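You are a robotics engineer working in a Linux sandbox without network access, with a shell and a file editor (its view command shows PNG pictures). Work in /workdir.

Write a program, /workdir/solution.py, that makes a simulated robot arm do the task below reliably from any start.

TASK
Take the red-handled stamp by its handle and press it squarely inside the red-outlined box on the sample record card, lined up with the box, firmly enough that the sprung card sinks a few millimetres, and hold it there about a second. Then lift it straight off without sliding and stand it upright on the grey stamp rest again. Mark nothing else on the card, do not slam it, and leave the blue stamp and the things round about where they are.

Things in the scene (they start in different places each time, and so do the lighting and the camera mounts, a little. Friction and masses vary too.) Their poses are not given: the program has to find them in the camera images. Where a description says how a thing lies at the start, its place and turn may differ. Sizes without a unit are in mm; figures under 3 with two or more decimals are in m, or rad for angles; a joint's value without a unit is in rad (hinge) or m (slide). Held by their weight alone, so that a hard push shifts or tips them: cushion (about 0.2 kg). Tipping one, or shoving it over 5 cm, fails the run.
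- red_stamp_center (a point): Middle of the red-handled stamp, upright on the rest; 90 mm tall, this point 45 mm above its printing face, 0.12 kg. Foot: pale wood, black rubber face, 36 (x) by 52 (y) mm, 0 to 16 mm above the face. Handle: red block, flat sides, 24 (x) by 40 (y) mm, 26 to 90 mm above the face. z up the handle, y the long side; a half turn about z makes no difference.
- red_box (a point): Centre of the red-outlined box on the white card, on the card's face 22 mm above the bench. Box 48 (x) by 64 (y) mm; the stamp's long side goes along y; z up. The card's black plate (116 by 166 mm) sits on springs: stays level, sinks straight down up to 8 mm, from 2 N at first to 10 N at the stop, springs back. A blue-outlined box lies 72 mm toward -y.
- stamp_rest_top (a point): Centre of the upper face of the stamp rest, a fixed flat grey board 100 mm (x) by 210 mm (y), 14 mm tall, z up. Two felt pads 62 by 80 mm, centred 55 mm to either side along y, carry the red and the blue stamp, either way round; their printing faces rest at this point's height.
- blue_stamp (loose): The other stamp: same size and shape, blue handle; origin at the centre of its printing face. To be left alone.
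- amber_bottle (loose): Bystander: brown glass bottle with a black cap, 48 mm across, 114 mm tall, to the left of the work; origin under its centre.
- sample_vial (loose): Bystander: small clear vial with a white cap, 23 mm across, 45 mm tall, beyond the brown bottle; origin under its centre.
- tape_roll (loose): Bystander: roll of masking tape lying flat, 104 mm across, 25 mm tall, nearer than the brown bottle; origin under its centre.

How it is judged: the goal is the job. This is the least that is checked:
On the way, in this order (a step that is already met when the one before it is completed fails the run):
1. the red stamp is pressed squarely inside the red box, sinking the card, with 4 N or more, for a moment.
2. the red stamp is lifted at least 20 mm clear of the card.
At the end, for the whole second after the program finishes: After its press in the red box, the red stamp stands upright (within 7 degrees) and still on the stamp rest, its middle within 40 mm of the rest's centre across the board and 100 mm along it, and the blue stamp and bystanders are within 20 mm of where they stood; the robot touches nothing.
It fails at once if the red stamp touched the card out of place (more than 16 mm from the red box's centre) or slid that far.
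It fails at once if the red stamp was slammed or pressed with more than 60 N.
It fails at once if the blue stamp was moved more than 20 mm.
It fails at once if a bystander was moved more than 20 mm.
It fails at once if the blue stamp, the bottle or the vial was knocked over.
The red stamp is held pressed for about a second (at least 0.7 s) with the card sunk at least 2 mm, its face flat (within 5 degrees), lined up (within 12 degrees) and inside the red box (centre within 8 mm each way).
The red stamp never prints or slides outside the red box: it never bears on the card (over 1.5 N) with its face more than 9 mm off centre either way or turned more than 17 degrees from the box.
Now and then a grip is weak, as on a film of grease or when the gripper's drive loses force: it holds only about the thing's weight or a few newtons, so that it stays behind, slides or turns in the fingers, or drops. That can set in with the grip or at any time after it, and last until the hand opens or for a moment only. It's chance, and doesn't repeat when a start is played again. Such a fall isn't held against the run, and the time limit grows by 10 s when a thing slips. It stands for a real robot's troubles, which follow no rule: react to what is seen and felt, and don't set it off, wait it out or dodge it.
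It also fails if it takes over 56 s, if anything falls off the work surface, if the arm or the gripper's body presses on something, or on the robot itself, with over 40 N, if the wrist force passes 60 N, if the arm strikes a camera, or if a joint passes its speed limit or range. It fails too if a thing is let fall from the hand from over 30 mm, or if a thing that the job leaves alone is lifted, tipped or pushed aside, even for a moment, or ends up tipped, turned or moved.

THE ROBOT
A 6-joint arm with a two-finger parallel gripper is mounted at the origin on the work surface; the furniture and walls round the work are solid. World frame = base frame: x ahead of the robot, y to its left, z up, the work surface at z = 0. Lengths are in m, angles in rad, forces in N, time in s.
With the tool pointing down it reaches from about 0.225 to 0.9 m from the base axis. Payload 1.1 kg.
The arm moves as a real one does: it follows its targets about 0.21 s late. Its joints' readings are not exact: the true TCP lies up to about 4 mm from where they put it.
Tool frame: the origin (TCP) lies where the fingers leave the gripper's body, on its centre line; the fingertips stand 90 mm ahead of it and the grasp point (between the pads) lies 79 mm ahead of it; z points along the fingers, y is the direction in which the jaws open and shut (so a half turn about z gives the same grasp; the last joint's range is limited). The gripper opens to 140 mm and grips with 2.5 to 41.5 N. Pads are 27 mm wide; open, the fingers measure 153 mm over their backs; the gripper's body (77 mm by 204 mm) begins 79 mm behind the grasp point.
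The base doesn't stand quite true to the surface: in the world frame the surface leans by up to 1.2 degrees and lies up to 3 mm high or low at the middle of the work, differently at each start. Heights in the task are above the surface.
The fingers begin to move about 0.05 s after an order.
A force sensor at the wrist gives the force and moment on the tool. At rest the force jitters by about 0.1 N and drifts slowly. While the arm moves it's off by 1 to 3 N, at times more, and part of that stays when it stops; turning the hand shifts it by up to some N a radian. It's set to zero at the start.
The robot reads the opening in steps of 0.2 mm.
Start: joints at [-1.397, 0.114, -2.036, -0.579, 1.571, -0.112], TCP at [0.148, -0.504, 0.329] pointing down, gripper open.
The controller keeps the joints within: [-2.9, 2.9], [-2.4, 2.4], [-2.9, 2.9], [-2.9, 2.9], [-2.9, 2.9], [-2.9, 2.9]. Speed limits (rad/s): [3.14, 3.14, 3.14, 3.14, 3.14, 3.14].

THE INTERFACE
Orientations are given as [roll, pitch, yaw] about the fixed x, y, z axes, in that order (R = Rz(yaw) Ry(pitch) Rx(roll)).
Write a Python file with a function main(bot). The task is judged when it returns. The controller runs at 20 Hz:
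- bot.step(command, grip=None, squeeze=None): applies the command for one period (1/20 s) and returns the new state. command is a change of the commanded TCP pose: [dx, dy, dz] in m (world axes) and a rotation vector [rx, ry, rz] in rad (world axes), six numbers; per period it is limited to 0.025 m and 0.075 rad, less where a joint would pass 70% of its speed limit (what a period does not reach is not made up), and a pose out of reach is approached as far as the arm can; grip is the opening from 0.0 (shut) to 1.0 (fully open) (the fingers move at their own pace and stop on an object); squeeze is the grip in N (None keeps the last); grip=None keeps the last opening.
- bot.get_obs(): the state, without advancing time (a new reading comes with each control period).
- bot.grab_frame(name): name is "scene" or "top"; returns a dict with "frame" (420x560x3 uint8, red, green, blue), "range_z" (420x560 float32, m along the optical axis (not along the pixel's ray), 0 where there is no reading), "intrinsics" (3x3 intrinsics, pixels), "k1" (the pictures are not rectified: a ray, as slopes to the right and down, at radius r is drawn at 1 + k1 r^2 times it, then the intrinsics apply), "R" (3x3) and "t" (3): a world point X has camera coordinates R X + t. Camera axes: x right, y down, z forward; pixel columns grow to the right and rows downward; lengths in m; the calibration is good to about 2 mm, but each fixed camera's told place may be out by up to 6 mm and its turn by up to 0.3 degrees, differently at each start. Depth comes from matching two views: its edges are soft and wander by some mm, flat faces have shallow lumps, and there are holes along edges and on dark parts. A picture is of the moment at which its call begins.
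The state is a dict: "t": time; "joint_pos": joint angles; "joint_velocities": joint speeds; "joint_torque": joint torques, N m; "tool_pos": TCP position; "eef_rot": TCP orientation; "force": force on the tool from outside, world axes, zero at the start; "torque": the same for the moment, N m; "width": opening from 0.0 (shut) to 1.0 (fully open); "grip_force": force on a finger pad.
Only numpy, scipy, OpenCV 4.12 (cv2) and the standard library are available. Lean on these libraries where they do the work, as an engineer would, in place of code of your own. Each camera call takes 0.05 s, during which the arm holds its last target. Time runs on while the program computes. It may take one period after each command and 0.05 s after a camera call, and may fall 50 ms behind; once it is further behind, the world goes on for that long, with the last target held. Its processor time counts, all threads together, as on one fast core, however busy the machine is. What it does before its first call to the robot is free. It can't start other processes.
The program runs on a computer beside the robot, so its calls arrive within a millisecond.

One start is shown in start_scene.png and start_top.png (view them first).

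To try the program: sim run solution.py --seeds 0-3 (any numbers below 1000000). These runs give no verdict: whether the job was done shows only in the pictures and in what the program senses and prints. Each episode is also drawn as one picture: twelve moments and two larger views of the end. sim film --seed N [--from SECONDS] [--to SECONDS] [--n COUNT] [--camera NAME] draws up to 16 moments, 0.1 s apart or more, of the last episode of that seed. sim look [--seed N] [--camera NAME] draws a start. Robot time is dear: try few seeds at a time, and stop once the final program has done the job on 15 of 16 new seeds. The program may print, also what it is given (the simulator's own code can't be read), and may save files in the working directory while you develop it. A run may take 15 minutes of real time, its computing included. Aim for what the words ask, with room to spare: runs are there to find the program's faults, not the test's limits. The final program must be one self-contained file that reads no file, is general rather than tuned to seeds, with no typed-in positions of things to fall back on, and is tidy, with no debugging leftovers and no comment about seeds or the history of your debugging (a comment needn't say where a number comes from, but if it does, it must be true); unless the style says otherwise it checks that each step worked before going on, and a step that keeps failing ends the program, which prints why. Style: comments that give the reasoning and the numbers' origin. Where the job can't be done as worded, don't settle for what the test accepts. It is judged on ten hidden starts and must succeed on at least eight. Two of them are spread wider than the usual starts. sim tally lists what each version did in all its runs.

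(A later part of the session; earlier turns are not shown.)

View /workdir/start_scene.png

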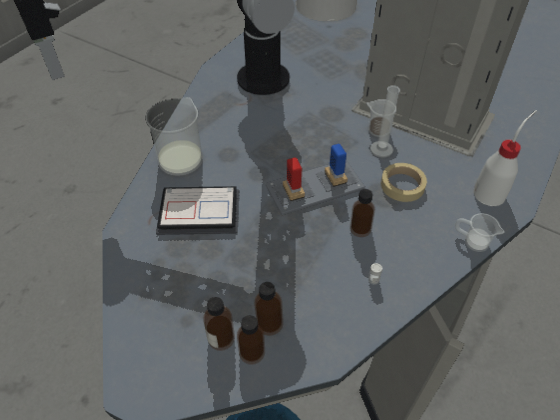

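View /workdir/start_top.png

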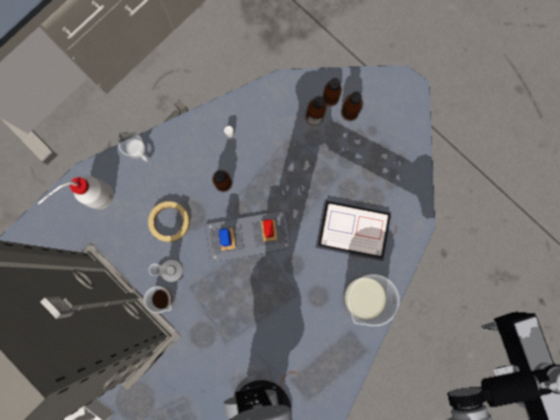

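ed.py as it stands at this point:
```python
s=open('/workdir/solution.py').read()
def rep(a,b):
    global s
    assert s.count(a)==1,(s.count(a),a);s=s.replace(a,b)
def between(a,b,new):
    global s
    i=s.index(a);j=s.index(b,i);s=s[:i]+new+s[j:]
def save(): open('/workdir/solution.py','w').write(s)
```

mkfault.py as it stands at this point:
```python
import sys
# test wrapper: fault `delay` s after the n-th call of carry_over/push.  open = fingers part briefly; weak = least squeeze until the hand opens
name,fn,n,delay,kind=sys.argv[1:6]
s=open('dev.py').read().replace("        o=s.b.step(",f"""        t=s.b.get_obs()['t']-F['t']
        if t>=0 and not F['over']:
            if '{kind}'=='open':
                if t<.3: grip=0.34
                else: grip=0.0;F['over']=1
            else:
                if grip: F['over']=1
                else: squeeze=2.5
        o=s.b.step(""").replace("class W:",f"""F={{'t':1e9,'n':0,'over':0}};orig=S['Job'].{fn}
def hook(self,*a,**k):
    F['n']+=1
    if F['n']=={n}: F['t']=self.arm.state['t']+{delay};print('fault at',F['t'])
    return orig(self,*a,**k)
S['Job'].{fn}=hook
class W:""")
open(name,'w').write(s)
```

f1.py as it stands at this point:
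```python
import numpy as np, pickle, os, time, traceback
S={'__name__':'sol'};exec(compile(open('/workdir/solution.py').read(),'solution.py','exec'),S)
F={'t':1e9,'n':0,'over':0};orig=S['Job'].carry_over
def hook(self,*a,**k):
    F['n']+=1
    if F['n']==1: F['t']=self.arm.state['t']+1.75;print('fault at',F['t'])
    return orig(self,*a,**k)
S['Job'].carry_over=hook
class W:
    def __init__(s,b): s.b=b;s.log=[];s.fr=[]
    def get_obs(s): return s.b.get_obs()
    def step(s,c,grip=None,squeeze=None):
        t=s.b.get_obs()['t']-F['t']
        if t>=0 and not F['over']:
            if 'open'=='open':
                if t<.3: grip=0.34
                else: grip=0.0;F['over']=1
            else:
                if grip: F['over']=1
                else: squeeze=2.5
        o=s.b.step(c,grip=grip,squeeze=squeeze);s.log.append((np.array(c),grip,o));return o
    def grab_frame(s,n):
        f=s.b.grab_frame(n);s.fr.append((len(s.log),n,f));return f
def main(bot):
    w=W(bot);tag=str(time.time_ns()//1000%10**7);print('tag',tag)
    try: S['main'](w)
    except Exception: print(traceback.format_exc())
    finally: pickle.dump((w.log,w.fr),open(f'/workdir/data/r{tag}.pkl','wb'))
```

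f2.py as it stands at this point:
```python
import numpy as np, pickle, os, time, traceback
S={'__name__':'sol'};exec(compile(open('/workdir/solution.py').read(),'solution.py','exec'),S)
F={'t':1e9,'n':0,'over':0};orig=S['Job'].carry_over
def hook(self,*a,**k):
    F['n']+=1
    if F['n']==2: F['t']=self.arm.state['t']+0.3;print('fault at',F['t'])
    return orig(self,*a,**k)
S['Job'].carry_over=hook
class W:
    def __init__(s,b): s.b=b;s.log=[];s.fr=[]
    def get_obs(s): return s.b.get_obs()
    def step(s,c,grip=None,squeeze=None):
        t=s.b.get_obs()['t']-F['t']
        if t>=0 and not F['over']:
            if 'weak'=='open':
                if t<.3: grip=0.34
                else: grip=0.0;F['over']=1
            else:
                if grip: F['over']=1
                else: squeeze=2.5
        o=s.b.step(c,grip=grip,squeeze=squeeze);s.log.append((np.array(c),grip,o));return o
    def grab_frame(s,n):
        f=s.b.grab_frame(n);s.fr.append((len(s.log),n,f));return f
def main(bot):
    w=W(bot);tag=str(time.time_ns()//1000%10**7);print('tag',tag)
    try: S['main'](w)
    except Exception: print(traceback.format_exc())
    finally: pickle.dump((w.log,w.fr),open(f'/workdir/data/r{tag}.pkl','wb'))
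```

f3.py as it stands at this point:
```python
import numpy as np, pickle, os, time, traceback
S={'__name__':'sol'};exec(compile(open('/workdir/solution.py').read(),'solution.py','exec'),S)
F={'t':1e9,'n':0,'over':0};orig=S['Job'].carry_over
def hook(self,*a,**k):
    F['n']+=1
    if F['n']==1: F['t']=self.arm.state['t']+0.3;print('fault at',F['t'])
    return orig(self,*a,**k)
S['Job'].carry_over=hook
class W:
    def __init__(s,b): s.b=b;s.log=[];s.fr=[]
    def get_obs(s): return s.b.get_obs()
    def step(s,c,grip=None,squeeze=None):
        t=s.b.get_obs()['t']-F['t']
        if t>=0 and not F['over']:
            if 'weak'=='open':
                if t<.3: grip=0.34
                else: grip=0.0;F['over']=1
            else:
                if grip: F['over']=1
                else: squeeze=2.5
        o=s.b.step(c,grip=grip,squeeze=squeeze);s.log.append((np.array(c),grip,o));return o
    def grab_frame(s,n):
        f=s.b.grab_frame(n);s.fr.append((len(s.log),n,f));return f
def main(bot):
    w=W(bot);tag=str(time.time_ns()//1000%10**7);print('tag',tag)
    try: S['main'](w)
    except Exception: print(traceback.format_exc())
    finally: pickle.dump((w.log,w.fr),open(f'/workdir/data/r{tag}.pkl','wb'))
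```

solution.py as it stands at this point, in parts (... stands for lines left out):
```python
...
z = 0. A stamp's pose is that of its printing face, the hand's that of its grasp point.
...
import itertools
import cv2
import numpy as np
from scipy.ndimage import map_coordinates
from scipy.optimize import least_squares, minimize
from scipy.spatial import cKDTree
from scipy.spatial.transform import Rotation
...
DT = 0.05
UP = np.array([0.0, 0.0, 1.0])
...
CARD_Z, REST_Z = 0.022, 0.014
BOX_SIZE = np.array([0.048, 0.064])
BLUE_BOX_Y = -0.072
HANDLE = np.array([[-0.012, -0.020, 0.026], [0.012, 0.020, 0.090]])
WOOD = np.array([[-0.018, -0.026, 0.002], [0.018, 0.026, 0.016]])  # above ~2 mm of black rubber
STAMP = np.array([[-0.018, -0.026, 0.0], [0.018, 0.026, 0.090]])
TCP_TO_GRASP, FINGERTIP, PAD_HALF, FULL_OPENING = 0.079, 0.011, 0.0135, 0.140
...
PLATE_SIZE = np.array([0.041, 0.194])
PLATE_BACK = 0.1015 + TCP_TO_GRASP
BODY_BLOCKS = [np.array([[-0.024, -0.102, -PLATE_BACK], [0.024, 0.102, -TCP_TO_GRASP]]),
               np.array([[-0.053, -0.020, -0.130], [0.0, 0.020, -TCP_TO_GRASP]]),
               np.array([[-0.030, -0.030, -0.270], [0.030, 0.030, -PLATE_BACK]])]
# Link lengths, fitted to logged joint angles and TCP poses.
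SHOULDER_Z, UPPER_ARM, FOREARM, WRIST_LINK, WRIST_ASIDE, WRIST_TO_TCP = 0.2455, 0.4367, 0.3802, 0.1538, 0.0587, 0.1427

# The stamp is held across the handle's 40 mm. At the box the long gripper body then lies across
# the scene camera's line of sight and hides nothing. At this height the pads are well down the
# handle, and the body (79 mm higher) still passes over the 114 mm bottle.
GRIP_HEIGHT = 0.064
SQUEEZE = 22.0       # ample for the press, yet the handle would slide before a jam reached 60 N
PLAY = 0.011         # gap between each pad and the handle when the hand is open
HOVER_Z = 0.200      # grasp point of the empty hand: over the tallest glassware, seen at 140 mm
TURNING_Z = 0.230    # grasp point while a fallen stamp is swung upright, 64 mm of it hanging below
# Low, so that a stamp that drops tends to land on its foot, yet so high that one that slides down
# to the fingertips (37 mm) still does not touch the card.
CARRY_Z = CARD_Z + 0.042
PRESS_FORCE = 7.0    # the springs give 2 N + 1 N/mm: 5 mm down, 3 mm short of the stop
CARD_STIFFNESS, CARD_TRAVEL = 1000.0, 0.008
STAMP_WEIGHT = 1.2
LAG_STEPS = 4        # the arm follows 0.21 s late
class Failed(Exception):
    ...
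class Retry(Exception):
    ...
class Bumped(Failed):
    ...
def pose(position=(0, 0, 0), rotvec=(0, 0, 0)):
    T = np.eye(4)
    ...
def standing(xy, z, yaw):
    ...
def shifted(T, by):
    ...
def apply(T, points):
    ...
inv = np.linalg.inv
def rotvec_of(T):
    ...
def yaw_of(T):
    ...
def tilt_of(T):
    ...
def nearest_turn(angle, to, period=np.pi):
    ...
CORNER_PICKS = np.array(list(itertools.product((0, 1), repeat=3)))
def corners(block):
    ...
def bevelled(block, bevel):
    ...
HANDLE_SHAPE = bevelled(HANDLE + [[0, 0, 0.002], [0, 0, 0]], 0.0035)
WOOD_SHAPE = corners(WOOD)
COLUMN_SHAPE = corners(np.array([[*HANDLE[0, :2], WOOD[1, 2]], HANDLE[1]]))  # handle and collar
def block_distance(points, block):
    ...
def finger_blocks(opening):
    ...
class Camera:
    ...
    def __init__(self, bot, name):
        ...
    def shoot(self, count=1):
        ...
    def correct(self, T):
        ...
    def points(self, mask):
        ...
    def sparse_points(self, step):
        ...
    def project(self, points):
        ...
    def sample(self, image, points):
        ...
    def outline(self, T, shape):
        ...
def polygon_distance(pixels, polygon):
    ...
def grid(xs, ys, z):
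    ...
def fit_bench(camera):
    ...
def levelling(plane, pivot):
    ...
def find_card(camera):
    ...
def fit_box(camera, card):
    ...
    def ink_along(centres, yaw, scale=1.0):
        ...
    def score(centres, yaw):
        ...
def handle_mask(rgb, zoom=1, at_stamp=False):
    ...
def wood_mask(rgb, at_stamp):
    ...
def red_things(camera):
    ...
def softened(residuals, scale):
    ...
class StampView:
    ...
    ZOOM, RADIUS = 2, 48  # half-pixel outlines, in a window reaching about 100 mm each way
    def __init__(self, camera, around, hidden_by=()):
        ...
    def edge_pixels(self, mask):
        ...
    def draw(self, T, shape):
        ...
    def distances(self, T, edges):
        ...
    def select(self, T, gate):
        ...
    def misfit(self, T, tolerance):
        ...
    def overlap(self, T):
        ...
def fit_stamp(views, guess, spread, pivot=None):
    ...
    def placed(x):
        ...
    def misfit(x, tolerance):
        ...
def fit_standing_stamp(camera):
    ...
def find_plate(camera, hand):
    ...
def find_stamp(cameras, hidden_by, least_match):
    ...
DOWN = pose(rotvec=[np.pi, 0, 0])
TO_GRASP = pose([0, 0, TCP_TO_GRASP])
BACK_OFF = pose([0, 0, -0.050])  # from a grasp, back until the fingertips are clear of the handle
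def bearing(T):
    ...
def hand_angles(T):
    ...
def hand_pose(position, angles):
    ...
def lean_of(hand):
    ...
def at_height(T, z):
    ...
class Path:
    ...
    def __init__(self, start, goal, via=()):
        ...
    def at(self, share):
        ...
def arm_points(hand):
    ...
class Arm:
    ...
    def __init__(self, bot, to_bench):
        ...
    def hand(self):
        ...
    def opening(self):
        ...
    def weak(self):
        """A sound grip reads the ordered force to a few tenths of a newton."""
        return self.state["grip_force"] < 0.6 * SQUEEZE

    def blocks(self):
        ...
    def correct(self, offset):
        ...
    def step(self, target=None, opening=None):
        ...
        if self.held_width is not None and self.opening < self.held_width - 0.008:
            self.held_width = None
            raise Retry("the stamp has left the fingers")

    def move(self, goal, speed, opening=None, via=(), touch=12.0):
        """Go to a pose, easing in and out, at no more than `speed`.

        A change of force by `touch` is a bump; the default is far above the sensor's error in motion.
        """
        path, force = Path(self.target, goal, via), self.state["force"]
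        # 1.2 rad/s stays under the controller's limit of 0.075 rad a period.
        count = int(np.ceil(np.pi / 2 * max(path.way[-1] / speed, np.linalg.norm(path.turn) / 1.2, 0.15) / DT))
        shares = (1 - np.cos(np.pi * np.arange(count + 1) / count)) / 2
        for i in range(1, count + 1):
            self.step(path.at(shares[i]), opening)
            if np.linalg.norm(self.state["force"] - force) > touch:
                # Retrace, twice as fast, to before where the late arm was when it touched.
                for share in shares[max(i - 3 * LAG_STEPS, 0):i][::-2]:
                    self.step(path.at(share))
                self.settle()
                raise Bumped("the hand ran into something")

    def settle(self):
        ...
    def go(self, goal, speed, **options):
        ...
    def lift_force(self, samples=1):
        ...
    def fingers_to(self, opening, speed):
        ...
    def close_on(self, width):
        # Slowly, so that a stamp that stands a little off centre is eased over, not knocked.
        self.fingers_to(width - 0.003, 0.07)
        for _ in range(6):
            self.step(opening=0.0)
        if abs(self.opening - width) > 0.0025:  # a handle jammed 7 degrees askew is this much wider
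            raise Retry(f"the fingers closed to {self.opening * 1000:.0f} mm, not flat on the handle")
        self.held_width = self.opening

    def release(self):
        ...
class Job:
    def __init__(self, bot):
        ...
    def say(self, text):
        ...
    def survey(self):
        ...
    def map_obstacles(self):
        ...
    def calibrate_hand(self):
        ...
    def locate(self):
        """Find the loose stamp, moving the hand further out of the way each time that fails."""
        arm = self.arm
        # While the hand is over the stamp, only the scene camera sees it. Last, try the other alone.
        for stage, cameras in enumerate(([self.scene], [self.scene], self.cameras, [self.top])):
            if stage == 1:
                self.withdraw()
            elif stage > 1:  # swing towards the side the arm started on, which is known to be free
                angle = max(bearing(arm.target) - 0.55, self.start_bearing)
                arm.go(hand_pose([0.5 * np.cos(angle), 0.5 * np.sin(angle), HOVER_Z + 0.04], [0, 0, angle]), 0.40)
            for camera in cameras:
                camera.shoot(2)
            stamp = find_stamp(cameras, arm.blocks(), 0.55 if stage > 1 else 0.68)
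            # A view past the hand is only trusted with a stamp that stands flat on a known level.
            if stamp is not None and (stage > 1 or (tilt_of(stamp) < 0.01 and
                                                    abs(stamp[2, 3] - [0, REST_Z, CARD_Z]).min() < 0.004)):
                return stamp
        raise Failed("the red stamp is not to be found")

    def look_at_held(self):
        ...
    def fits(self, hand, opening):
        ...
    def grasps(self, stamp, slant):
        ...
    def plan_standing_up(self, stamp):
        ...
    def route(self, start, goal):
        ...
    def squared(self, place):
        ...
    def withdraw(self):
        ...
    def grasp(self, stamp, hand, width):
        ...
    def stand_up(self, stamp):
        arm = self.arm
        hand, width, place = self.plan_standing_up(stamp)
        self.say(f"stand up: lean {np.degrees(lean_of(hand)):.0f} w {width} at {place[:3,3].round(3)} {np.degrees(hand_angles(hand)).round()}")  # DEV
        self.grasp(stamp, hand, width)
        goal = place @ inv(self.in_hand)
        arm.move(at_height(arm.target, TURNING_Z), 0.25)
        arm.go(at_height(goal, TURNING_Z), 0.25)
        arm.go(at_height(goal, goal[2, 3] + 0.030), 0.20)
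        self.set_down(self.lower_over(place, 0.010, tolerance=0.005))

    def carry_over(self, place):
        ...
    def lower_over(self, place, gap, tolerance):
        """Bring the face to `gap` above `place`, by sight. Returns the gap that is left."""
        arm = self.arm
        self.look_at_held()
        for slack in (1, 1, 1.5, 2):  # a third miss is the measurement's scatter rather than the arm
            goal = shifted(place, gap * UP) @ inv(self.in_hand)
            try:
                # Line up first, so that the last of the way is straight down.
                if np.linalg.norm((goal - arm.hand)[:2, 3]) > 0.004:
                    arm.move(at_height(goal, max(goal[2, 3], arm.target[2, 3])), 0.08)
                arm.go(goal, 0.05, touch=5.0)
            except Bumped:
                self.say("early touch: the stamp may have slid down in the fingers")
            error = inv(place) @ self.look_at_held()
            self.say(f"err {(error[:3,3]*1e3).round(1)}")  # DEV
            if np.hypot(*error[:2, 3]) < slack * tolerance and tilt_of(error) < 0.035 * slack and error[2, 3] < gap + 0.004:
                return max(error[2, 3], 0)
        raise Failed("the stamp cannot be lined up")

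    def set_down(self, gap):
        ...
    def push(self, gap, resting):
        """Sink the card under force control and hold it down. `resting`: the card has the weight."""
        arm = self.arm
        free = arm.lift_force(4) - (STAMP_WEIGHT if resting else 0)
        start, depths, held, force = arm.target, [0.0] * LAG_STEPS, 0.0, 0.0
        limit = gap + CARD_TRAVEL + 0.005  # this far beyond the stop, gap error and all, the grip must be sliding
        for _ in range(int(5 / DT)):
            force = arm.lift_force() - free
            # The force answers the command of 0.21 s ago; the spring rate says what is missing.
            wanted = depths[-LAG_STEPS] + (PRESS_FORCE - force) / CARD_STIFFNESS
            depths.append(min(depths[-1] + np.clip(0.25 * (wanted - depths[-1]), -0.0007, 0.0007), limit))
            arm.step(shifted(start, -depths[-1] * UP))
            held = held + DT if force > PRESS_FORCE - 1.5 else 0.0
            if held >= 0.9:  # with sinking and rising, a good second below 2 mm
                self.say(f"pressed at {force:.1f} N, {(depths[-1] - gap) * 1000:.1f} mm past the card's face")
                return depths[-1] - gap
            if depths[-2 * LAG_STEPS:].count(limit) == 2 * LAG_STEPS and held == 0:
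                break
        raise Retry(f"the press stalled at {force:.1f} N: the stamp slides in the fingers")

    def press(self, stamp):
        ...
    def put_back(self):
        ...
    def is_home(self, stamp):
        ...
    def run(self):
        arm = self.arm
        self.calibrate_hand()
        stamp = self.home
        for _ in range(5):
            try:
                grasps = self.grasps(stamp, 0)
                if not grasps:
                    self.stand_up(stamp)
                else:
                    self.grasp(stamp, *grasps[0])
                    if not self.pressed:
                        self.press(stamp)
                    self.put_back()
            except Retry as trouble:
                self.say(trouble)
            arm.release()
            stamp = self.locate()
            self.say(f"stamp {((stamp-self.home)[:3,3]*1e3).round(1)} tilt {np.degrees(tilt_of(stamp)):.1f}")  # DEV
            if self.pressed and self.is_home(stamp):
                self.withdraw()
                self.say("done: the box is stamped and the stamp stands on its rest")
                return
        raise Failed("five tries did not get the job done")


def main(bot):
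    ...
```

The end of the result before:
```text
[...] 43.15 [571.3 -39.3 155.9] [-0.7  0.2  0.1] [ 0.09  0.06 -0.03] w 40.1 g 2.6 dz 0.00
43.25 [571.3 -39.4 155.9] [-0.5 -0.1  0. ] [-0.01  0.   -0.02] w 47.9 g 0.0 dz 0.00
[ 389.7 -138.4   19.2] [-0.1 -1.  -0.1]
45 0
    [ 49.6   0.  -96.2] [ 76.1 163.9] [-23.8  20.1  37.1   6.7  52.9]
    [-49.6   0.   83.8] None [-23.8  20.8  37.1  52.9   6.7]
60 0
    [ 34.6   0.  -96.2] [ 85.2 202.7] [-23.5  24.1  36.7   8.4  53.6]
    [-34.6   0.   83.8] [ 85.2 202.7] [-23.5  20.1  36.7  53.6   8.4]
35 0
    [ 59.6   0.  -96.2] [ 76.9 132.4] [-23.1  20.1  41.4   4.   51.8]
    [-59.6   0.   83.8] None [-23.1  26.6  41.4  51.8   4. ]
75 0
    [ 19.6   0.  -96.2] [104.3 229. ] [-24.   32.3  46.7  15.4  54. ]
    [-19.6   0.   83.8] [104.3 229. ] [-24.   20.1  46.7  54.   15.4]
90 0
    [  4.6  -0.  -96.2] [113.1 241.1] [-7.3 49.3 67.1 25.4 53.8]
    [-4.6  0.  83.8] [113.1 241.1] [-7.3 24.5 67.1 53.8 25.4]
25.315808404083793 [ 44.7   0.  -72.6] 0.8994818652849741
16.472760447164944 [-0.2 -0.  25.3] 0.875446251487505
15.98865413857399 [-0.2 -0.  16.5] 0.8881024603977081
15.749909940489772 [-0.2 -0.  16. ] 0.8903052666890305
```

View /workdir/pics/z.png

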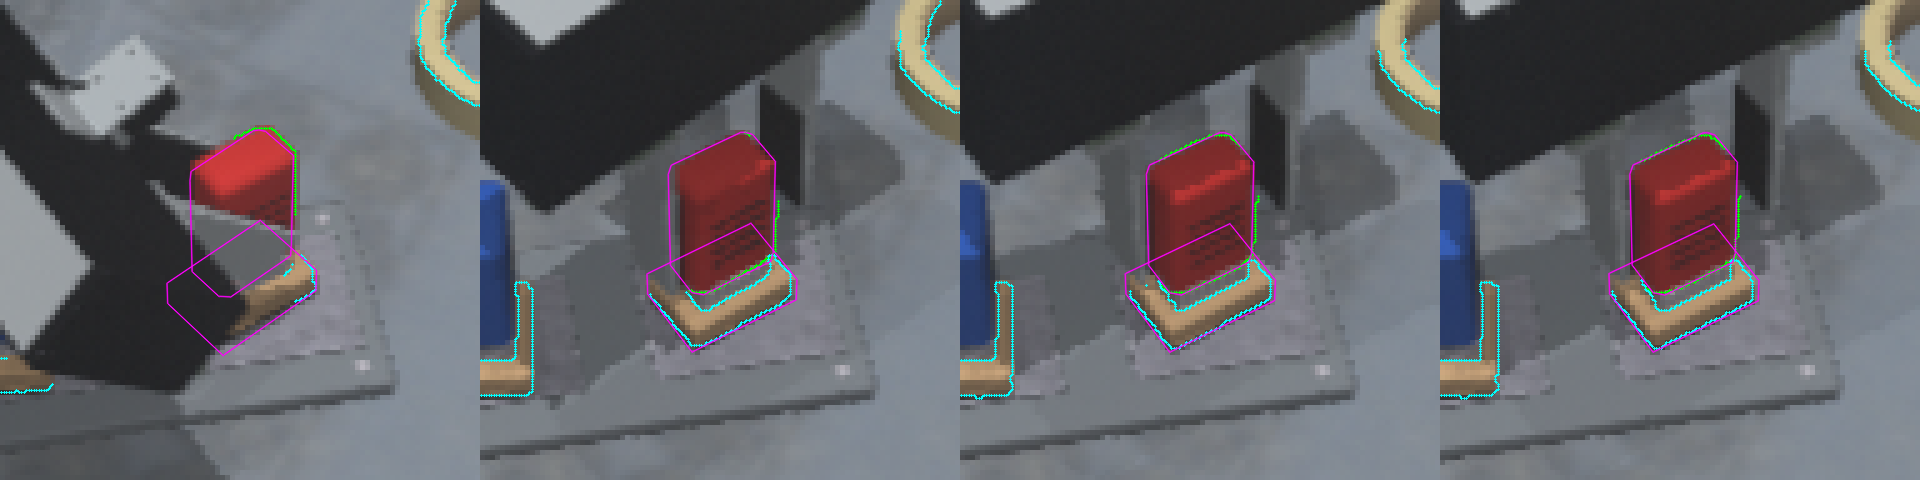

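```bash
cd /workdir; python3 - <<'E'
from ed import *
import ed,re
rep('''            if stage == 1:
                self.withdraw()''','''            if stage == 0 and lean_of(arm.target) > 0.2:
                continue  # a leaning hand hides too much of it
            if stage == 1:
                self.withdraw()''')
rep("> 0.0025:  # a handle jammed 7 degrees askew is this much wider","> 0.0018:  # a handle jammed 5 degrees askew is this much wider")
rep("        for _ in range(5):\n            try:","        for _ in range(8):\n            try:");rep("five tries","eight tries")
rep("path, force = Path(self.target, goal, via), self.state[\"force\"]","path, forces = Path(self.target, goal, via), [self.state[\"force\"]] * 10")
rep('''            if np.linalg.norm(self.state["force"] - force) > touch:''','''            forces.append(self.state["force"])
            if np.linalg.norm(forces[-1] - forces[-11]) > touch:''')
rep("A change of force by `touch` is a bump; the default is far above the sensor's error in motion.","A change of force by `touch` within half a second is a bump. The default is far above the\n        sensor's error in motion (1 to 3 N).")
rep("# grasp point of the empty hand: over the tallest glassware, seen at 140 mm","# grasp point of the empty hand; the glassware near the work measures up to 140 mm")
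rep("# ample for the press, yet the handle would slide before a jam reached 60 N","# at the measured friction of about 1: ample for the press, yet slides below 60 N")
rep("to a few tenths of a newton","to within a newton")
rep("                return max(error[2, 3], 0)\n","                self.say(f\"lined up to {np.hypot(*error[:2, 3]) * 1000:.1f} mm, {error[2, 3] * 1000:.0f} mm above its place\")\n                return max(error[2, 3], 0)\n")
rep("a third miss is the measurement's scatter rather than the arm","what is left after two corrections is mostly the fit's scatter")
rep('''self.say(f"pressed at {force:.1f} N, {(depths[-1] - gap) * 1000:.1f} mm past the card's face")''','''self.say(f"pressed and held at {force:.1f} N")''')
rep('''        self.say(f"stand up: lean''','''        self.say("the stamp has fallen over; standing it up")
        self.say(f"stand up: lean''')
ed.s=''.join(l for l in ed.s.splitlines(True) if '# DEV' not in l)
save()
E
sed -i "s/            else:\$/            elif '{kind}'=='loose':\n                if grip: F['over']=1\n                else: grip=0.293\n            else:/" mkfault.py; sed -n 5,16p mkfault.py
python3 mkfault.py f1.py push 1 1.3 loose; python3 mkfault.py f2.py carry_over 2 0.35 loose; python3 mkfault.py f3.py carry_over 2 2.6 open
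F='grep -v -e drawn'; sim run f1.py --seeds 15 | $F; sim run f2.py --seeds 16 | $F;  sim run f3.py --seeds 12,17 | $F; sed -n '/^class Arm/,$p' solution.py
```

```text
        if t>=0 and not F['over']:
            if '{kind}'=='open':
                if t<.3: grip=0.34
                else: grip=0.0;F['over']=1
            elif '{kind}'=='loose':
                if grip: F['over']=1
                else: grip=0.293
            else:
                if grip: F['over']=1
                else: squeeze=2.5
        o=s.b.step(""").replace("class W:",f"""F={{'t':1e9,'n':0,'over':0}};orig=S['Job'].{fn}
def hook(self,*a,**k):
seed 15: ran (29.92 s, 0.23 s of it while the program computed)
  peaks (forces smoothed over 0.04 s; joint_speed as a share of its limit): {'wrist_N': 8.38, 'joint_speed': 0.42}
  printed:
    tag 5219768
     13.7 s  lined up to 0.6 mm, 9 mm above its place
    fault at 14.975000000000001
     16.0 s  the press stalled at 2.4 N: the stamp slides in the fingers
     19.5 s  pressed and held at 7.4 N
     25.3 s  lined up to 1.5 mm, 8 mm above its place
     28.6 s  done: the box is stamped and the stamp stands on its rest
1 run
seed 16: ran (31.96 s, 0.51 s of it while the program computed)
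  peaks (forces smoothed over 0.04 s; joint_speed as a share of its limit): {'wrist_N': 7.39, 'joint_speed': 0.36}
  printed:
    tag 753826
     13.3 s  lined up to 1.2 mm, 9 mm above its place
     15.6 s  pressed and held at 7.2 N
    fault at 16.2
     20.2 s  the grip went weak in the lift
     27.5 s  lined up to 0.6 mm, 6 mm above its place
     30.7 s  done: the box is stamped and the stamp stands on its rest
1 run
seed 12: ran (43.62 s, 1.22 s of it while the program computed)
  peaks (forces smoothed over 0.04 s; joint_speed as a share of its limit): {'wrist_N': 6.44, 'joint_speed': 0.45}
  printed:
    tag 1975770
     14.3 s  lined up to 1.0 mm, 10 mm above its place
     16.8 s  pressed and held at 7.1 N
    fault at 19.6417
     20.1 s  the stamp has left the fingers
     23.4 s  the stamp has fallen over; standing it up
     34.1 s  the held stamp is hidden; going by the last sight of it
     35.2 s  the held stamp is hidden; going by the last sight of it
     35.2 s  lined up to 0.6 mm, 11 mm above its place
     42.3 s  done: the box is stamped and the stamp stands on its rest
seed 17: ran (23.84 s, 0.54 s of it while the program computed)
  peaks (forces smoothed over 0.04 s; joint_speed as a share of its limit): {'wrist_N': 5.43, 'joint_speed': 0.44}
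  printed:
    tag 2530608
     13.2 s  lined up to 1.2 mm, 10 mm above its place
     15.6 s  pressed and held at 6.5 N
    fault at 18.4583
     19.0 s  the stamp has left the fingers
    stopped: there is no room for the hand to take the stamp and stand it up
2 run
class Arm:
    """Moves the hand in the bench frame and watches grip and wrist force at every step."""

    def __init__(self, bot, to_bench):
        self.bot, self.to_bench = bot, to_bench
        self.state = bot.get_obs()
        self.target = self.hand
        self.held_width = None

    @property
    def hand(self):
        rotvec = Rotation.from_euler("xyz", self.state["eef_rot"]).as_rotvec()
        return self.to_bench @ pose(self.state["tool_pos"], rotvec) @ TO_GRASP

    @property
    def opening(self):
        return self.state["width"] * FULL_OPENING

    @property
    def weak(self):
        """A sound grip reads the ordered force to within a newton."""
        return self.state["grip_force"] < 0.6 * SQUEEZE

    def blocks(self):
        return [(self.hand, block) for block in BODY_BLOCKS + finger_blocks(self.opening)]

    def correct(self, offset):
        self.to_bench, self.target = shifted(self.to_bench, offset), shifted(self.target, offset)

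    def step(self, target=None, opening=None):
        target = self.target if target is None else target
        old, new = (inv(self.to_bench) @ T @ inv(TO_GRASP) for T in (self.target, target))
        self.state = self.bot.step(np.r_[new[:3, 3] - old[:3, 3], rotvec_of(new @ inv(old))],
                                   grip=None if opening is None else opening / FULL_OPENING, squeeze=SQUEEZE)
        self.target = target
        if self.held_width is not None and self.opening < self.held_width - 0.008:
            self.held_width = None
            raise Retry("the stamp has left the fingers")

    def move(self, goal, speed, opening=None, via=(), touch=12.0):
        """Go to a pose, easing in and out, at no more than `speed`.

        A change of force by `touch` within half a second is a bump. The default is far above the
        sensor's error in motion (1 to 3 N).
        """
        path, forces = Path(self.target, goal, via), [self.state["force"]] * 10
        # 1.2 rad/s stays under the controller's limit of 0.075 rad a period.
        count = int(np.ceil(np.pi / 2 * max(path.way[-1] / speed, np.linalg.norm(path.turn) / 1.2, 0.15) / DT))
        shares = (1 - np.cos(np.pi * np.arange(count + 1) / count)) / 2
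        for i in range(1, count + 1):
            self.step(path.at(shares[i]), opening)
            forces.append(self.state["force"])
            if np.linalg.norm(forces[-1] - forces[-11]) > touch:
                # Retrace, twice as fast, to before where the late arm was when it touched.
                for share in shares[max(i - 3 * LAG_STEPS, 0):i][::-2]:
                    self.step(path.at(share))
                self.settle()
                raise Bumped("the hand ran into something")

    def settle(self):
        for i in range(20):
            self.step()
            if i >= LAG_STEPS and abs(self.state["joint_velocities"]).max() < 0.012:
                break

    def go(self, goal, speed, **options):
        """Move, wait for the arm, and check that it has arrived."""
        for _ in range(3):
            self.move(goal, speed, **options)
            self.settle()
            error = inv(goal) @ self.hand
            if np.linalg.norm(error[:3, 3]) < 0.004 and np.linalg.norm(rotvec_of(error)) < 0.02:
                return
            # What the controller could not reach is not made up, so start again from where it is.
            self.target = self.hand
            options.pop("via", None)
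        raise Failed("the arm cannot reach its target")

    def lift_force(self, samples=1):
        """Upward force on the hand, averaged over some periods."""
        total = self.state["force"][2]
        for _ in range(samples - 1):
            self.step()
            total += self.state["force"][2]
        return total / samples

    def fingers_to(self, opening, speed):
        start = self.opening
        count = int(abs(opening - start) / speed / DT) + 1
        for value in np.linspace(start, opening, count + 1)[1:]:
            self.step(opening=value)

    def close_on(self, width):
        # Slowly, so that a stamp that stands a little off centre is eased over, not knocked.
        self.fingers_to(width - 0.003, 0.07)
        for _ in range(6):
            self.step(opening=0.0)
        if abs(self.opening - width) > 0.0018:  # a handle jammed 5 degrees askew is this much wider
            raise Retry(f"the fingers closed to {self.opening * 1000:.0f} mm, not flat on the handle")
        self.held_width = self.opening

    def release(self):
        self.held_width = None
        self.fingers_to(min(self.opening, 2 * HANDLE[1, 1]) + 2 * PLAY, 0.12)
        for _ in range(3):
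            self.step()


# --------------------------------------------------------------------------------------- job

class Job:
    def __init__(self, bot):
        self.cameras = self.top, self.scene = Camera(bot, "top"), Camera(bot, "scene")
        self.arm = Arm(bot, self.survey())
        self.start_bearing = bearing(self.arm.hand)
        self.map_obstacles()
        self.in_hand = None  # the stamp's pose in the hand's frame
        self.pressed = False

    def say(self, text):
        print(f"{self.arm.state['t']:5.1f} s  {text}")

    # ---- looking

    def survey(self):
        """Find bench, box and stamp. Returns the move from robot to bench frame."""
        planes = []
        for camera in self.cameras:
            camera.shoot(3)
            plane, pivot = fit_bench(camera)
            camera.correct(levelling(plane, pivot))
            planes.append(plane)
        cards = [find_card(camera) for camera in self.cameras]
        card = next((T for T in cards if T is not None), None)
        if card is None:
            raise Failed("the record card is not to be seen")
        boxes = [fit_box(camera, card) for camera in self.cameras]
        stamps = [fit_standing_stamp(camera) for camera in self.cameras]
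        for name, found in (("red box", boxes), ("red stamp", stamps)):
            if all(T is None for T in found):
                raise Failed(f"the {name} is not to be seen")
        # The cameras' errors are independent, so they meet half-way: at the box if both see it.
        gaps = [(b - a)[:3, 3] for a, b in (boxes, stamps, cards) if a is not None and b is not None]
        gap = next((g for g in gaps if np.linalg.norm(g) < 0.028), None)  # twice 6 mm and 0.3 degrees
        if gap is None:
            raise Failed("the two cameras do not agree on anything")
        shifts = gap / 2, -gap / 2
        for camera, shift in zip(self.cameras, shifts):
            camera.correct(pose(shift))
        # The scene camera is the sharper, and the one that later steers the stamp: it has the last word.
        self.box, stamp = ([shifted(T, by) for T, by in zip(found, shifts) if T is not None][-1] for found in (boxes, stamps))
        self.card = shifted(card, shifts[cards[0] is None])
        views = [StampView(camera, stamp[:3, 3] + 0.045 * UP) for camera, T in zip(self.cameras, stamps) if T is not None]
        self.home = fit_stamp(views, stamp, [0.005, 0.005, 0, 0, 0, 0.1])[0]
        return levelling(np.mean(planes, axis=0), pivot)

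    def map_obstacles(self):
        """Keep, as points, everything but the robot and the red stamp that stands on the bench."""
        cloud = np.vstack([camera.sparse_points(2) for camera in self.cameras])
        radius, angle = np.hypot(cloud[:, 0], cloud[:, 1]), np.arctan2(cloud[:, 1], cloud[:, 0])
        robot = (radius < 0.15) | ((angle < self.start_bearing + 0.6) & (cloud[:, 2] > 0.2))
        stamp = (block_distance(apply(inv(self.home), cloud), STAMP) < 0.016) & (cloud[:, 2] > REST_Z + 0.004)
        self.bench = cloud[(abs(cloud[:, 2]) < 0.005) & (radius < 0.9)]
        cloud = cloud[(cloud[:, 2] > 0.009) & (cloud[:, 2] < 0.45) & (radius < 1.0) & ~robot & ~stamp]
        # Points with hardly any neighbours are depth smeared across an edge.
        self.obstacles = cloud[cKDTree(cloud).query(cloud, 4)[0][:, -1] < 0.009]
        self.obstacle_tree = cKDTree(self.obstacles)

    def calibrate_hand(self):
        """Show the hand to the cameras above the stamp, and take up the difference from its readings."""
        arm = self.arm
        # Crosswise to the arm, both ends of the back plate show.
        above = hand_pose([*self.home[:2, 3], HOVER_Z], [0, 0, np.clip(bearing(self.home), -0.3, 0.3)])
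        arm.go(above, 0.40, opening=2 * (HANDLE[1, 1] + PLAY))
        offsets = []
        for camera in self.cameras:
            camera.shoot(2)
            offsets.append(find_plate(camera, arm.hand))
        offsets = [offset for offset in offsets if offset is not None]
        if offsets:
            arm.correct(np.mean(offsets, axis=0))
        else:
            self.say("the hand's plate is not to be seen; going by the joint readings")

    def locate(self):
        """Find the loose stamp, moving the hand further out of the way each time that fails."""
        arm = self.arm
        # While the hand is over the stamp, only the scene camera sees it. Last, try the other alone.
        for stage, cameras in enumerate(([self.scene], [self.scene], self.cameras, [self.top])):
            if stage == 0 and lean_of(arm.target) > 0.2:
                continue  # a leaning hand hides too much of it
            if stage == 1:
                self.withdraw()
            elif stage > 1:  # swing towards the side the arm started on, which is known to be free
                angle = max(bearing(arm.target) - 0.55, self.start_bearing)
                arm.go(hand_pose([0.5 * np.cos(angle), 0.5 * np.sin(angle), HOVER_Z + 0.04], [0, 0, angle]), 0.40)
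            for camera in cameras:
                camera.shoot(2)
            stamp = find_stamp(cameras, arm.blocks(), 0.55 if stage > 1 else 0.68)
            # A view past the hand is only trusted with a stamp that stands flat on a known level.
            if stamp is not None and (stage > 1 or (tilt_of(stamp) < 0.01 and
                                                    abs(stamp[2, 3] - [0, REST_Z, CARD_Z]).min() < 0.004)):
                return stamp
        raise Failed("the red stamp is not to be found")

    def look_at_held(self):
        """The held stamp's pose as the scene camera sees it; renews `in_hand`."""
        arm = self.arm
        self.scene.shoot(2)
        expected = arm.hand @ self.in_hand
        view = StampView(self.scene, apply(expected, 0.04 * UP), arm.blocks())
        # Between flat pads it can only slide, and swing about the line of the jaws.
        jaws = abs(self.in_hand[1, :3]).round()
        stamp, match = fit_stamp([view], expected, [0.003, 0.003, 0.005, 0, 0, 0])
        guesses = [expected]
        if match < 0.75:
            guesses += [arm.hand @ pose(rotvec=[0, swing, 0]) @ self.in_hand @ pose(-drop * UP)
                        for drop, swing in itertools.product((-0.010, 0.012, 0.028), (0, -0.4, 0.4))]
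        loose, loose_match = max((fit_stamp([view], guess, [0.01, 0.005, 0.01, *(0.2 * jaws)]) for guess in guesses),
                                 key=lambda fit: fit[1])
        # A swing under 4 degrees is within the fit's error, and flat enough to press with. A larger
        # one must fit as a clean view does (0.83 to 0.9) or far better than none, as poor outlines feign it.
        if np.linalg.norm(rotvec_of(inv(expected) @ loose)) > np.radians(4) and (
                loose_match > max(match + 0.02, 0.82) or loose_match > max(match + 0.12, 0.7)):
            stamp, match = loose, loose_match
        elif match < 0.75:
            slid = shifted(expected, (loose - expected)[:3, 3])
            stamp, match = max((stamp, match), fit_stamp([view], slid, [0.003] * 3 + [0] * 3), key=lambda fit: fit[1])
        if match < 0.65:
            self.say("the held stamp is hidden; going by the last sight of it")
            return expected
        self.in_hand = inv(arm.hand) @ stamp
        return stamp

    # ---- planning

    def fits(self, hand, opening):
        """Whether the arm can put the hand there, clear of the bench and of all that was seen."""
        links = arm_points(hand)
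        # The links are some 40 mm in radius; 15 mm are to spare.
        if links is None or min(self.obstacle_tree.query(links, distance_upper_bound=0.06)[0].min(), links[:, 2].min()) < 0.055:
            return False
        points = apply(inv(hand), self.obstacles[self.obstacle_tree.query_ball_point(apply(hand, -0.11 * UP), 0.18)])
        # The fingers have to work close to things; the rest of the hand keeps further off.
        parts = [(block, 0.008) for block in BODY_BLOCKS] + [(block, 0.003) for block in finger_blocks(opening)]
        return all(min(block_distance(points, block).min(initial=1), apply(hand, corners(block))[:, 2].min()) > margin
                   for block, margin in parts)

    def grasps(self, stamp, slant):
        """The ways (hand, width) to take the handle with the fingers at `slant` to the stamp's axis.

        Those across the handle's 40 mm come first, and of them those that spare the last joint.
        """
        options = []
        for quarter, side in itertools.product(range(4), (1, -1) if slant else (1,)):
            hand = stamp @ standing((0, 0), GRIP_HEIGHT, quarter * np.pi / 2) @ pose(rotvec=[0, side * slant, 0]) @ DOWN
            width = 2 * HANDLE[1, 1 - quarter % 2]
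            if lean_of(hand) > (1.1 if slant else 0.6) or abs(hand[2, 1]) > 0.6:
                continue
            # A lying handle is lower than the pads are long, so they take it a little above its middle.
            for rise in (0, 0.004, 0.008, 0.012):
                raised = shifted(hand, rise * UP)
                if all(self.fits(T, width + 2 * PLAY) for T in (raised, raised @ BACK_OFF)):
                    twist = hand_angles(raised)[2]
                    cost = 10 * (quarter % 2) + abs(twist - bearing(raised)) + 0.5 * abs(twist - hand_angles(self.arm.target)[2])
                    options.append((cost, raised, width))
                    break
        return [option[1:] for option in sorted(options, key=lambda option: option[0])]

    def plan_standing_up(self, stamp):
        """A slanting grasp on a fallen stamp, and a place where the hand can then stand it."""
        spots = grid(np.arange(0.35, 0.71, 0.05), np.arange(-0.4, 0.21, 0.05), 0).reshape(-1, 3)
        free = ((cKDTree(self.obstacles[:, :2]).query(spots[:, :2])[0] > 0.06)
                & (cKDTree(self.bench).query_ball_point(spots, 0.05, return_length=True) > 200))
        spots = sorted(spots[free], key=lambda spot: np.linalg.norm(spot - self.home[:3, 3]))
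        # Half the quarter turn at each end leans the hand least. The rest is the place for an inked stamp.
        choices = [self.grasps(stamp, slant) for slant in np.radians([45, 60, 35, 75, 90])]
        for spot in [self.home[:3, 3]] + spots[:12]:
            for hand, width in itertools.chain(*choices):
                raised = at_height(hand, TURNING_Z)
                places = [pose(spot, (yaw_of(self.home) + k * np.pi / 6) * UP) for k in range(12)]
                goals = [place @ inv(stamp) @ hand for place in places]
                for place, goal in sorted(zip(places, goals), key=lambda p: np.linalg.norm(Path(hand, p[1]).turn)):
                    path = Path(raised, at_height(goal, TURNING_Z))
                    poses = itertools.chain([goal, goal @ BACK_OFF, at_height(goal @ BACK_OFF, HOVER_Z)],
                                            map(path.at, np.linspace(0, 1, 9)))
                    if all(self.fits(T, width + 2 * PLAY) for T in poses):
                        return hand, width, place
        raise Failed("there is no room for the hand to take the stamp and stand it up")

    def route(self, start, goal):
        """Waypoints for the stamp's face at carrying height: round tall things, little over the card."""
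        tall = cKDTree(self.obstacles[self.obstacles[:, 2] > CARD_Z + 0.012, :2])
        room = 0.050  # half the foot's diagonal, or of the fingers, and 15 mm to spare
        ends = np.array([start, goal])
        end_room = tall.query(ends)[0]
        best = None
        for via in ends.mean(0) + np.r_[[[0, 0]], grid(*[np.arange(-0.2, 0.21, 0.04)] * 2, 0).reshape(-1, 3)[:, :2]]:
            path = np.vstack([np.linspace(start, via, 25), np.linspace(via, goal, 25)])
            # An end that is itself tight may be left, as long as the way leads out of the corner.
            needed = np.minimum(room, (end_room - 0.002 + 0.3 * np.linalg.norm(path[:, None] - ends, axis=2)).min(1))
            distance = tall.query(path)[0]
            # Only in the middle of its reach can the arm lean the hand to fetch a fallen stamp.
            if not 0.42 < np.hypot(*via) < 0.75 or (distance < needed).any():
                continue
            # In the open, a dropped stamp knocks nothing and the hand has room to fetch it.
            near_things = np.clip((0.12 - distance) / (0.12 - room), 0, 1)
            over_card = block_distance(apply(inv(self.card), np.c_[path, np.full(len(path), CARD_Z)])[:, :2],
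                                       np.array([[-0.058, -0.083], [0.058, 0.083]])) < 0.02
            cost = np.linalg.norm(np.diff(path, axis=0), axis=1) @ (1 + 2 * over_card + 2 * near_things)[1:]
            if best is None or cost < best[0]:
                best = cost, [(*via, CARRY_Z)]
        high = HOVER_Z - 0.04
        return best[1] if best else [(*start, high), (*goal, high)]

    def squared(self, place):
        """`place`, or its half turn if that leaves the last joint nearer the middle of its range."""
        options = [place, place @ pose(rotvec=np.pi * UP)]
        return min(options, key=lambda T: abs(hand_angles(T @ inv(self.in_hand))[2] - bearing(T)))

    # ---- acting

    def withdraw(self):
        """Take the open hand off the stamp, along the fingers first, and up to hovering height."""
        arm = self.arm
        if lean_of(arm.target) > 0.2:
            arm.move(arm.target @ BACK_OFF, 0.15)
        arm.go(at_height(arm.target, max(HOVER_Z, arm.target[2, 3])), 0.25)

    def grasp(self, stamp, hand, width):
        arm = self.arm
        opening = width + 2 * PLAY
        offset = inv(hand) @ arm.target
        astride = np.hypot(*offset[:2, 3]) < 0.008 and np.linalg.norm(rotvec_of(offset)) < 0.2
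        if not astride:
            if arm.target[2, 3] < HOVER_Z - 0.01:
                self.withdraw()
            arm.go(at_height(hand @ BACK_OFF, HOVER_Z), 0.35, opening=opening)
            arm.move(hand @ BACK_OFF, 0.20)
        if abs(arm.opening - opening) > 0.004:
            arm.fingers_to(opening, 0.12)
        try:
            arm.go(hand, 0.10, touch=8.0)
        except Bumped as bump:
            raise Retry(f"{bump} on the way to the handle") from None
        arm.close_on(width)
        # The jaws have centred the handle and squared it to the pads.
        in_hand = inv(arm.hand) @ stamp
        self.in_hand = pose(rotvec=np.cross(in_hand[:3, :3] @ in_hand[1, :3].round(), [0, 1, 0])) @ in_hand
        self.in_hand[1, 3] = 0

    def stand_up(self, stamp):
        arm = self.arm
        hand, width, place = self.plan_standing_up(stamp)
        self.say("the stamp has fallen over; standing it up")
        self.grasp(stamp, hand, width)
        goal = place @ inv(self.in_hand)
        arm.move(at_height(arm.target, TURNING_Z), 0.25)
        arm.go(at_height(goal, TURNING_Z), 0.25)
        arm.go(at_height(goal, goal[2, 3] + 0.030), 0.20)
        self.set_down(self.lower_over(place, 0.010, tolerance=0.005))

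    def carry_over(self, place):
        """Lift the stamp straight up and bring it above `place`, turned to match."""
        arm = self.arm
        stamp = arm.target @ self.in_hand
        if arm.weak:
            raise Retry("the grip is weak before the lift")
        # Stopping at the top lets the fingers show whether the stamp has come along.
        rise = max(CARRY_Z - stamp[2, 3], 0)
        arm.go(shifted(arm.target, rise * UP), 0.10)
        if arm.weak:
            self.set_down(rise)
            raise Retry("the grip went weak in the lift")
        goal = at_height(place, CARRY_Z) @ inv(self.in_hand)
        via = np.array(self.route(stamp[:2, 3], place[:2, 3])) + (goal[2, 3] - CARRY_Z) * UP
        arm.go(goal, 0.18, via=via)

    def lower_over(self, place, gap, tolerance):
        """Bring the face to `gap` above `place`, by sight. Returns the gap that is left."""
        arm = self.arm
        self.look_at_held()
        for slack in (1, 1, 1.5, 2):  # what is left after two corrections is mostly the fit's scatter
            goal = shifted(place, gap * UP) @ inv(self.in_hand)
            try:
                # Line up first, so that the last of the way is straight down.
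                if np.linalg.norm((goal - arm.hand)[:2, 3]) > 0.004:
                    arm.move(at_height(goal, max(goal[2, 3], arm.target[2, 3])), 0.08)
                arm.go(goal, 0.05, touch=5.0)
            except Bumped:
                self.say("early touch: the stamp may have slid down in the fingers")
            error = inv(place) @ self.look_at_held()
            if np.hypot(*error[:2, 3]) < slack * tolerance and tilt_of(error) < 0.035 * slack and error[2, 3] < gap + 0.004:
                self.say(f"lined up to {np.hypot(*error[:2, 3]) * 1000:.1f} mm, {error[2, 3] * 1000:.0f} mm above its place")
                return max(error[2, 3], 0)
        raise Failed("the stamp cannot be lined up")

    def set_down(self, gap):
        """Creep down until the stamp is felt to stand, or must be standing."""
        arm = self.arm
        free, start = arm.lift_force(4), arm.target
        # The arm is about 10 N/mm stiff, so at 0.4 mm a period its lag adds some 10 N at most.
        creep, depth = 0.0004, 0.0
        while depth < gap + 0.008:
            high = gap - depth > 0.010
            depth += 0.002 if high and arm.weak else creep  # a weak grip gives way before it can knock
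            arm.step(shifted(start, -depth * UP))
            # High up, a false touch would mean a fall, so it takes more than the sensor's error.
            if arm.lift_force() - free > (4.5 if high else 2.0):
                arm.step(shifted(start, -(depth - creep * LAG_STEPS) * UP))
                break
        for _ in range(LAG_STEPS):
            arm.step()

    def push(self, gap, resting):
        """Sink the card under force control and hold it down. `resting`: the card has the weight."""
        arm = self.arm
        free = arm.lift_force(4) - (STAMP_WEIGHT if resting else 0)
        start, depths, held, force = arm.target, [0.0] * LAG_STEPS, 0.0, 0.0
        limit = gap + CARD_TRAVEL + 0.005  # this far beyond the stop, gap error and all, the grip must be sliding
        for _ in range(int(5 / DT)):
            force = arm.lift_force() - free
            # The force answers the command of 0.21 s ago; the spring rate says what is missing.
            wanted = depths[-LAG_STEPS] + (PRESS_FORCE - force) / CARD_STIFFNESS
            depths.append(min(depths[-1] + np.clip(0.25 * (wanted - depths[-1]), -0.0007, 0.0007), limit))
            arm.step(shifted(start, -depths[-1] * UP))
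            held = held + DT if force > PRESS_FORCE - 1.5 else 0.0
            if held >= 0.9:  # with sinking and rising, a good second below 2 mm
                self.say(f"pressed and held at {force:.1f} N")
                return depths[-1] - gap
            if depths[-2 * LAG_STEPS:].count(limit) == 2 * LAG_STEPS and held == 0:
                break
        raise Retry(f"the press stalled at {force:.1f} N: the stamp slides in the fingers")

    def press(self, stamp):
        arm = self.arm
        box = self.squared(self.box)
        error = inv(box) @ stamp
        # After a fresh grip on a stamp that already stands true in the box, lifting it would only print twice.
        resting = abs(error[:3, 3]).max() < 0.004 and abs(nearest_turn(yaw_of(error), 0)) < 0.1
        gap = 0.0
        if not resting:
            self.carry_over(box)
            gap = self.lower_over(box, 0.008, tolerance=0.002)
        sunk = self.push(gap, resting)
        self.pressed = True
        arm.move(shifted(arm.target, sunk * UP), 0.04)  # gently, so the card follows it up

    def put_back(self):
        # On its own pad, a whole number of quarter turns from how it stood: the one that spares the wrist.
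        yaw = nearest_turn(yaw_of(self.home), yaw_of(self.box), np.pi / 2)
        place = self.squared(standing(self.home[:2, 3], REST_Z, yaw))
        self.carry_over(place)
        self.set_down(self.lower_over(place, 0.006, tolerance=0.004))

    def is_home(self, stamp):
        return (tilt_of(stamp) < 0.01 and abs(stamp[2, 3] - REST_Z) < 0.005
                and np.linalg.norm((stamp - self.home)[:2, 3]) < 0.015)

    def run(self):
        arm = self.arm
        self.calibrate_hand()
        stamp = self.home
        for _ in range(8):
            try:
                grasps = self.grasps(stamp, 0)
                if not grasps:
                    self.stand_up(stamp)
                else:
                    self.grasp(stamp, *grasps[0])
                    if not self.pressed:
                        self.press(stamp)
                    self.put_back()
            except Retry as trouble:
                self.say(trouble)
            arm.release()
            stamp = self.locate()
            if self.pressed and self.is_home(stamp):
                self.withdraw()
                self.say("done: the box is stamped and the stamp stands on its rest")
                return
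        raise Failed("eight tries did not get the job done")


def main(bot):
    try:
        Job(bot).run()
    except Failed as reason:
        print(f"stopped: {reason}")
```

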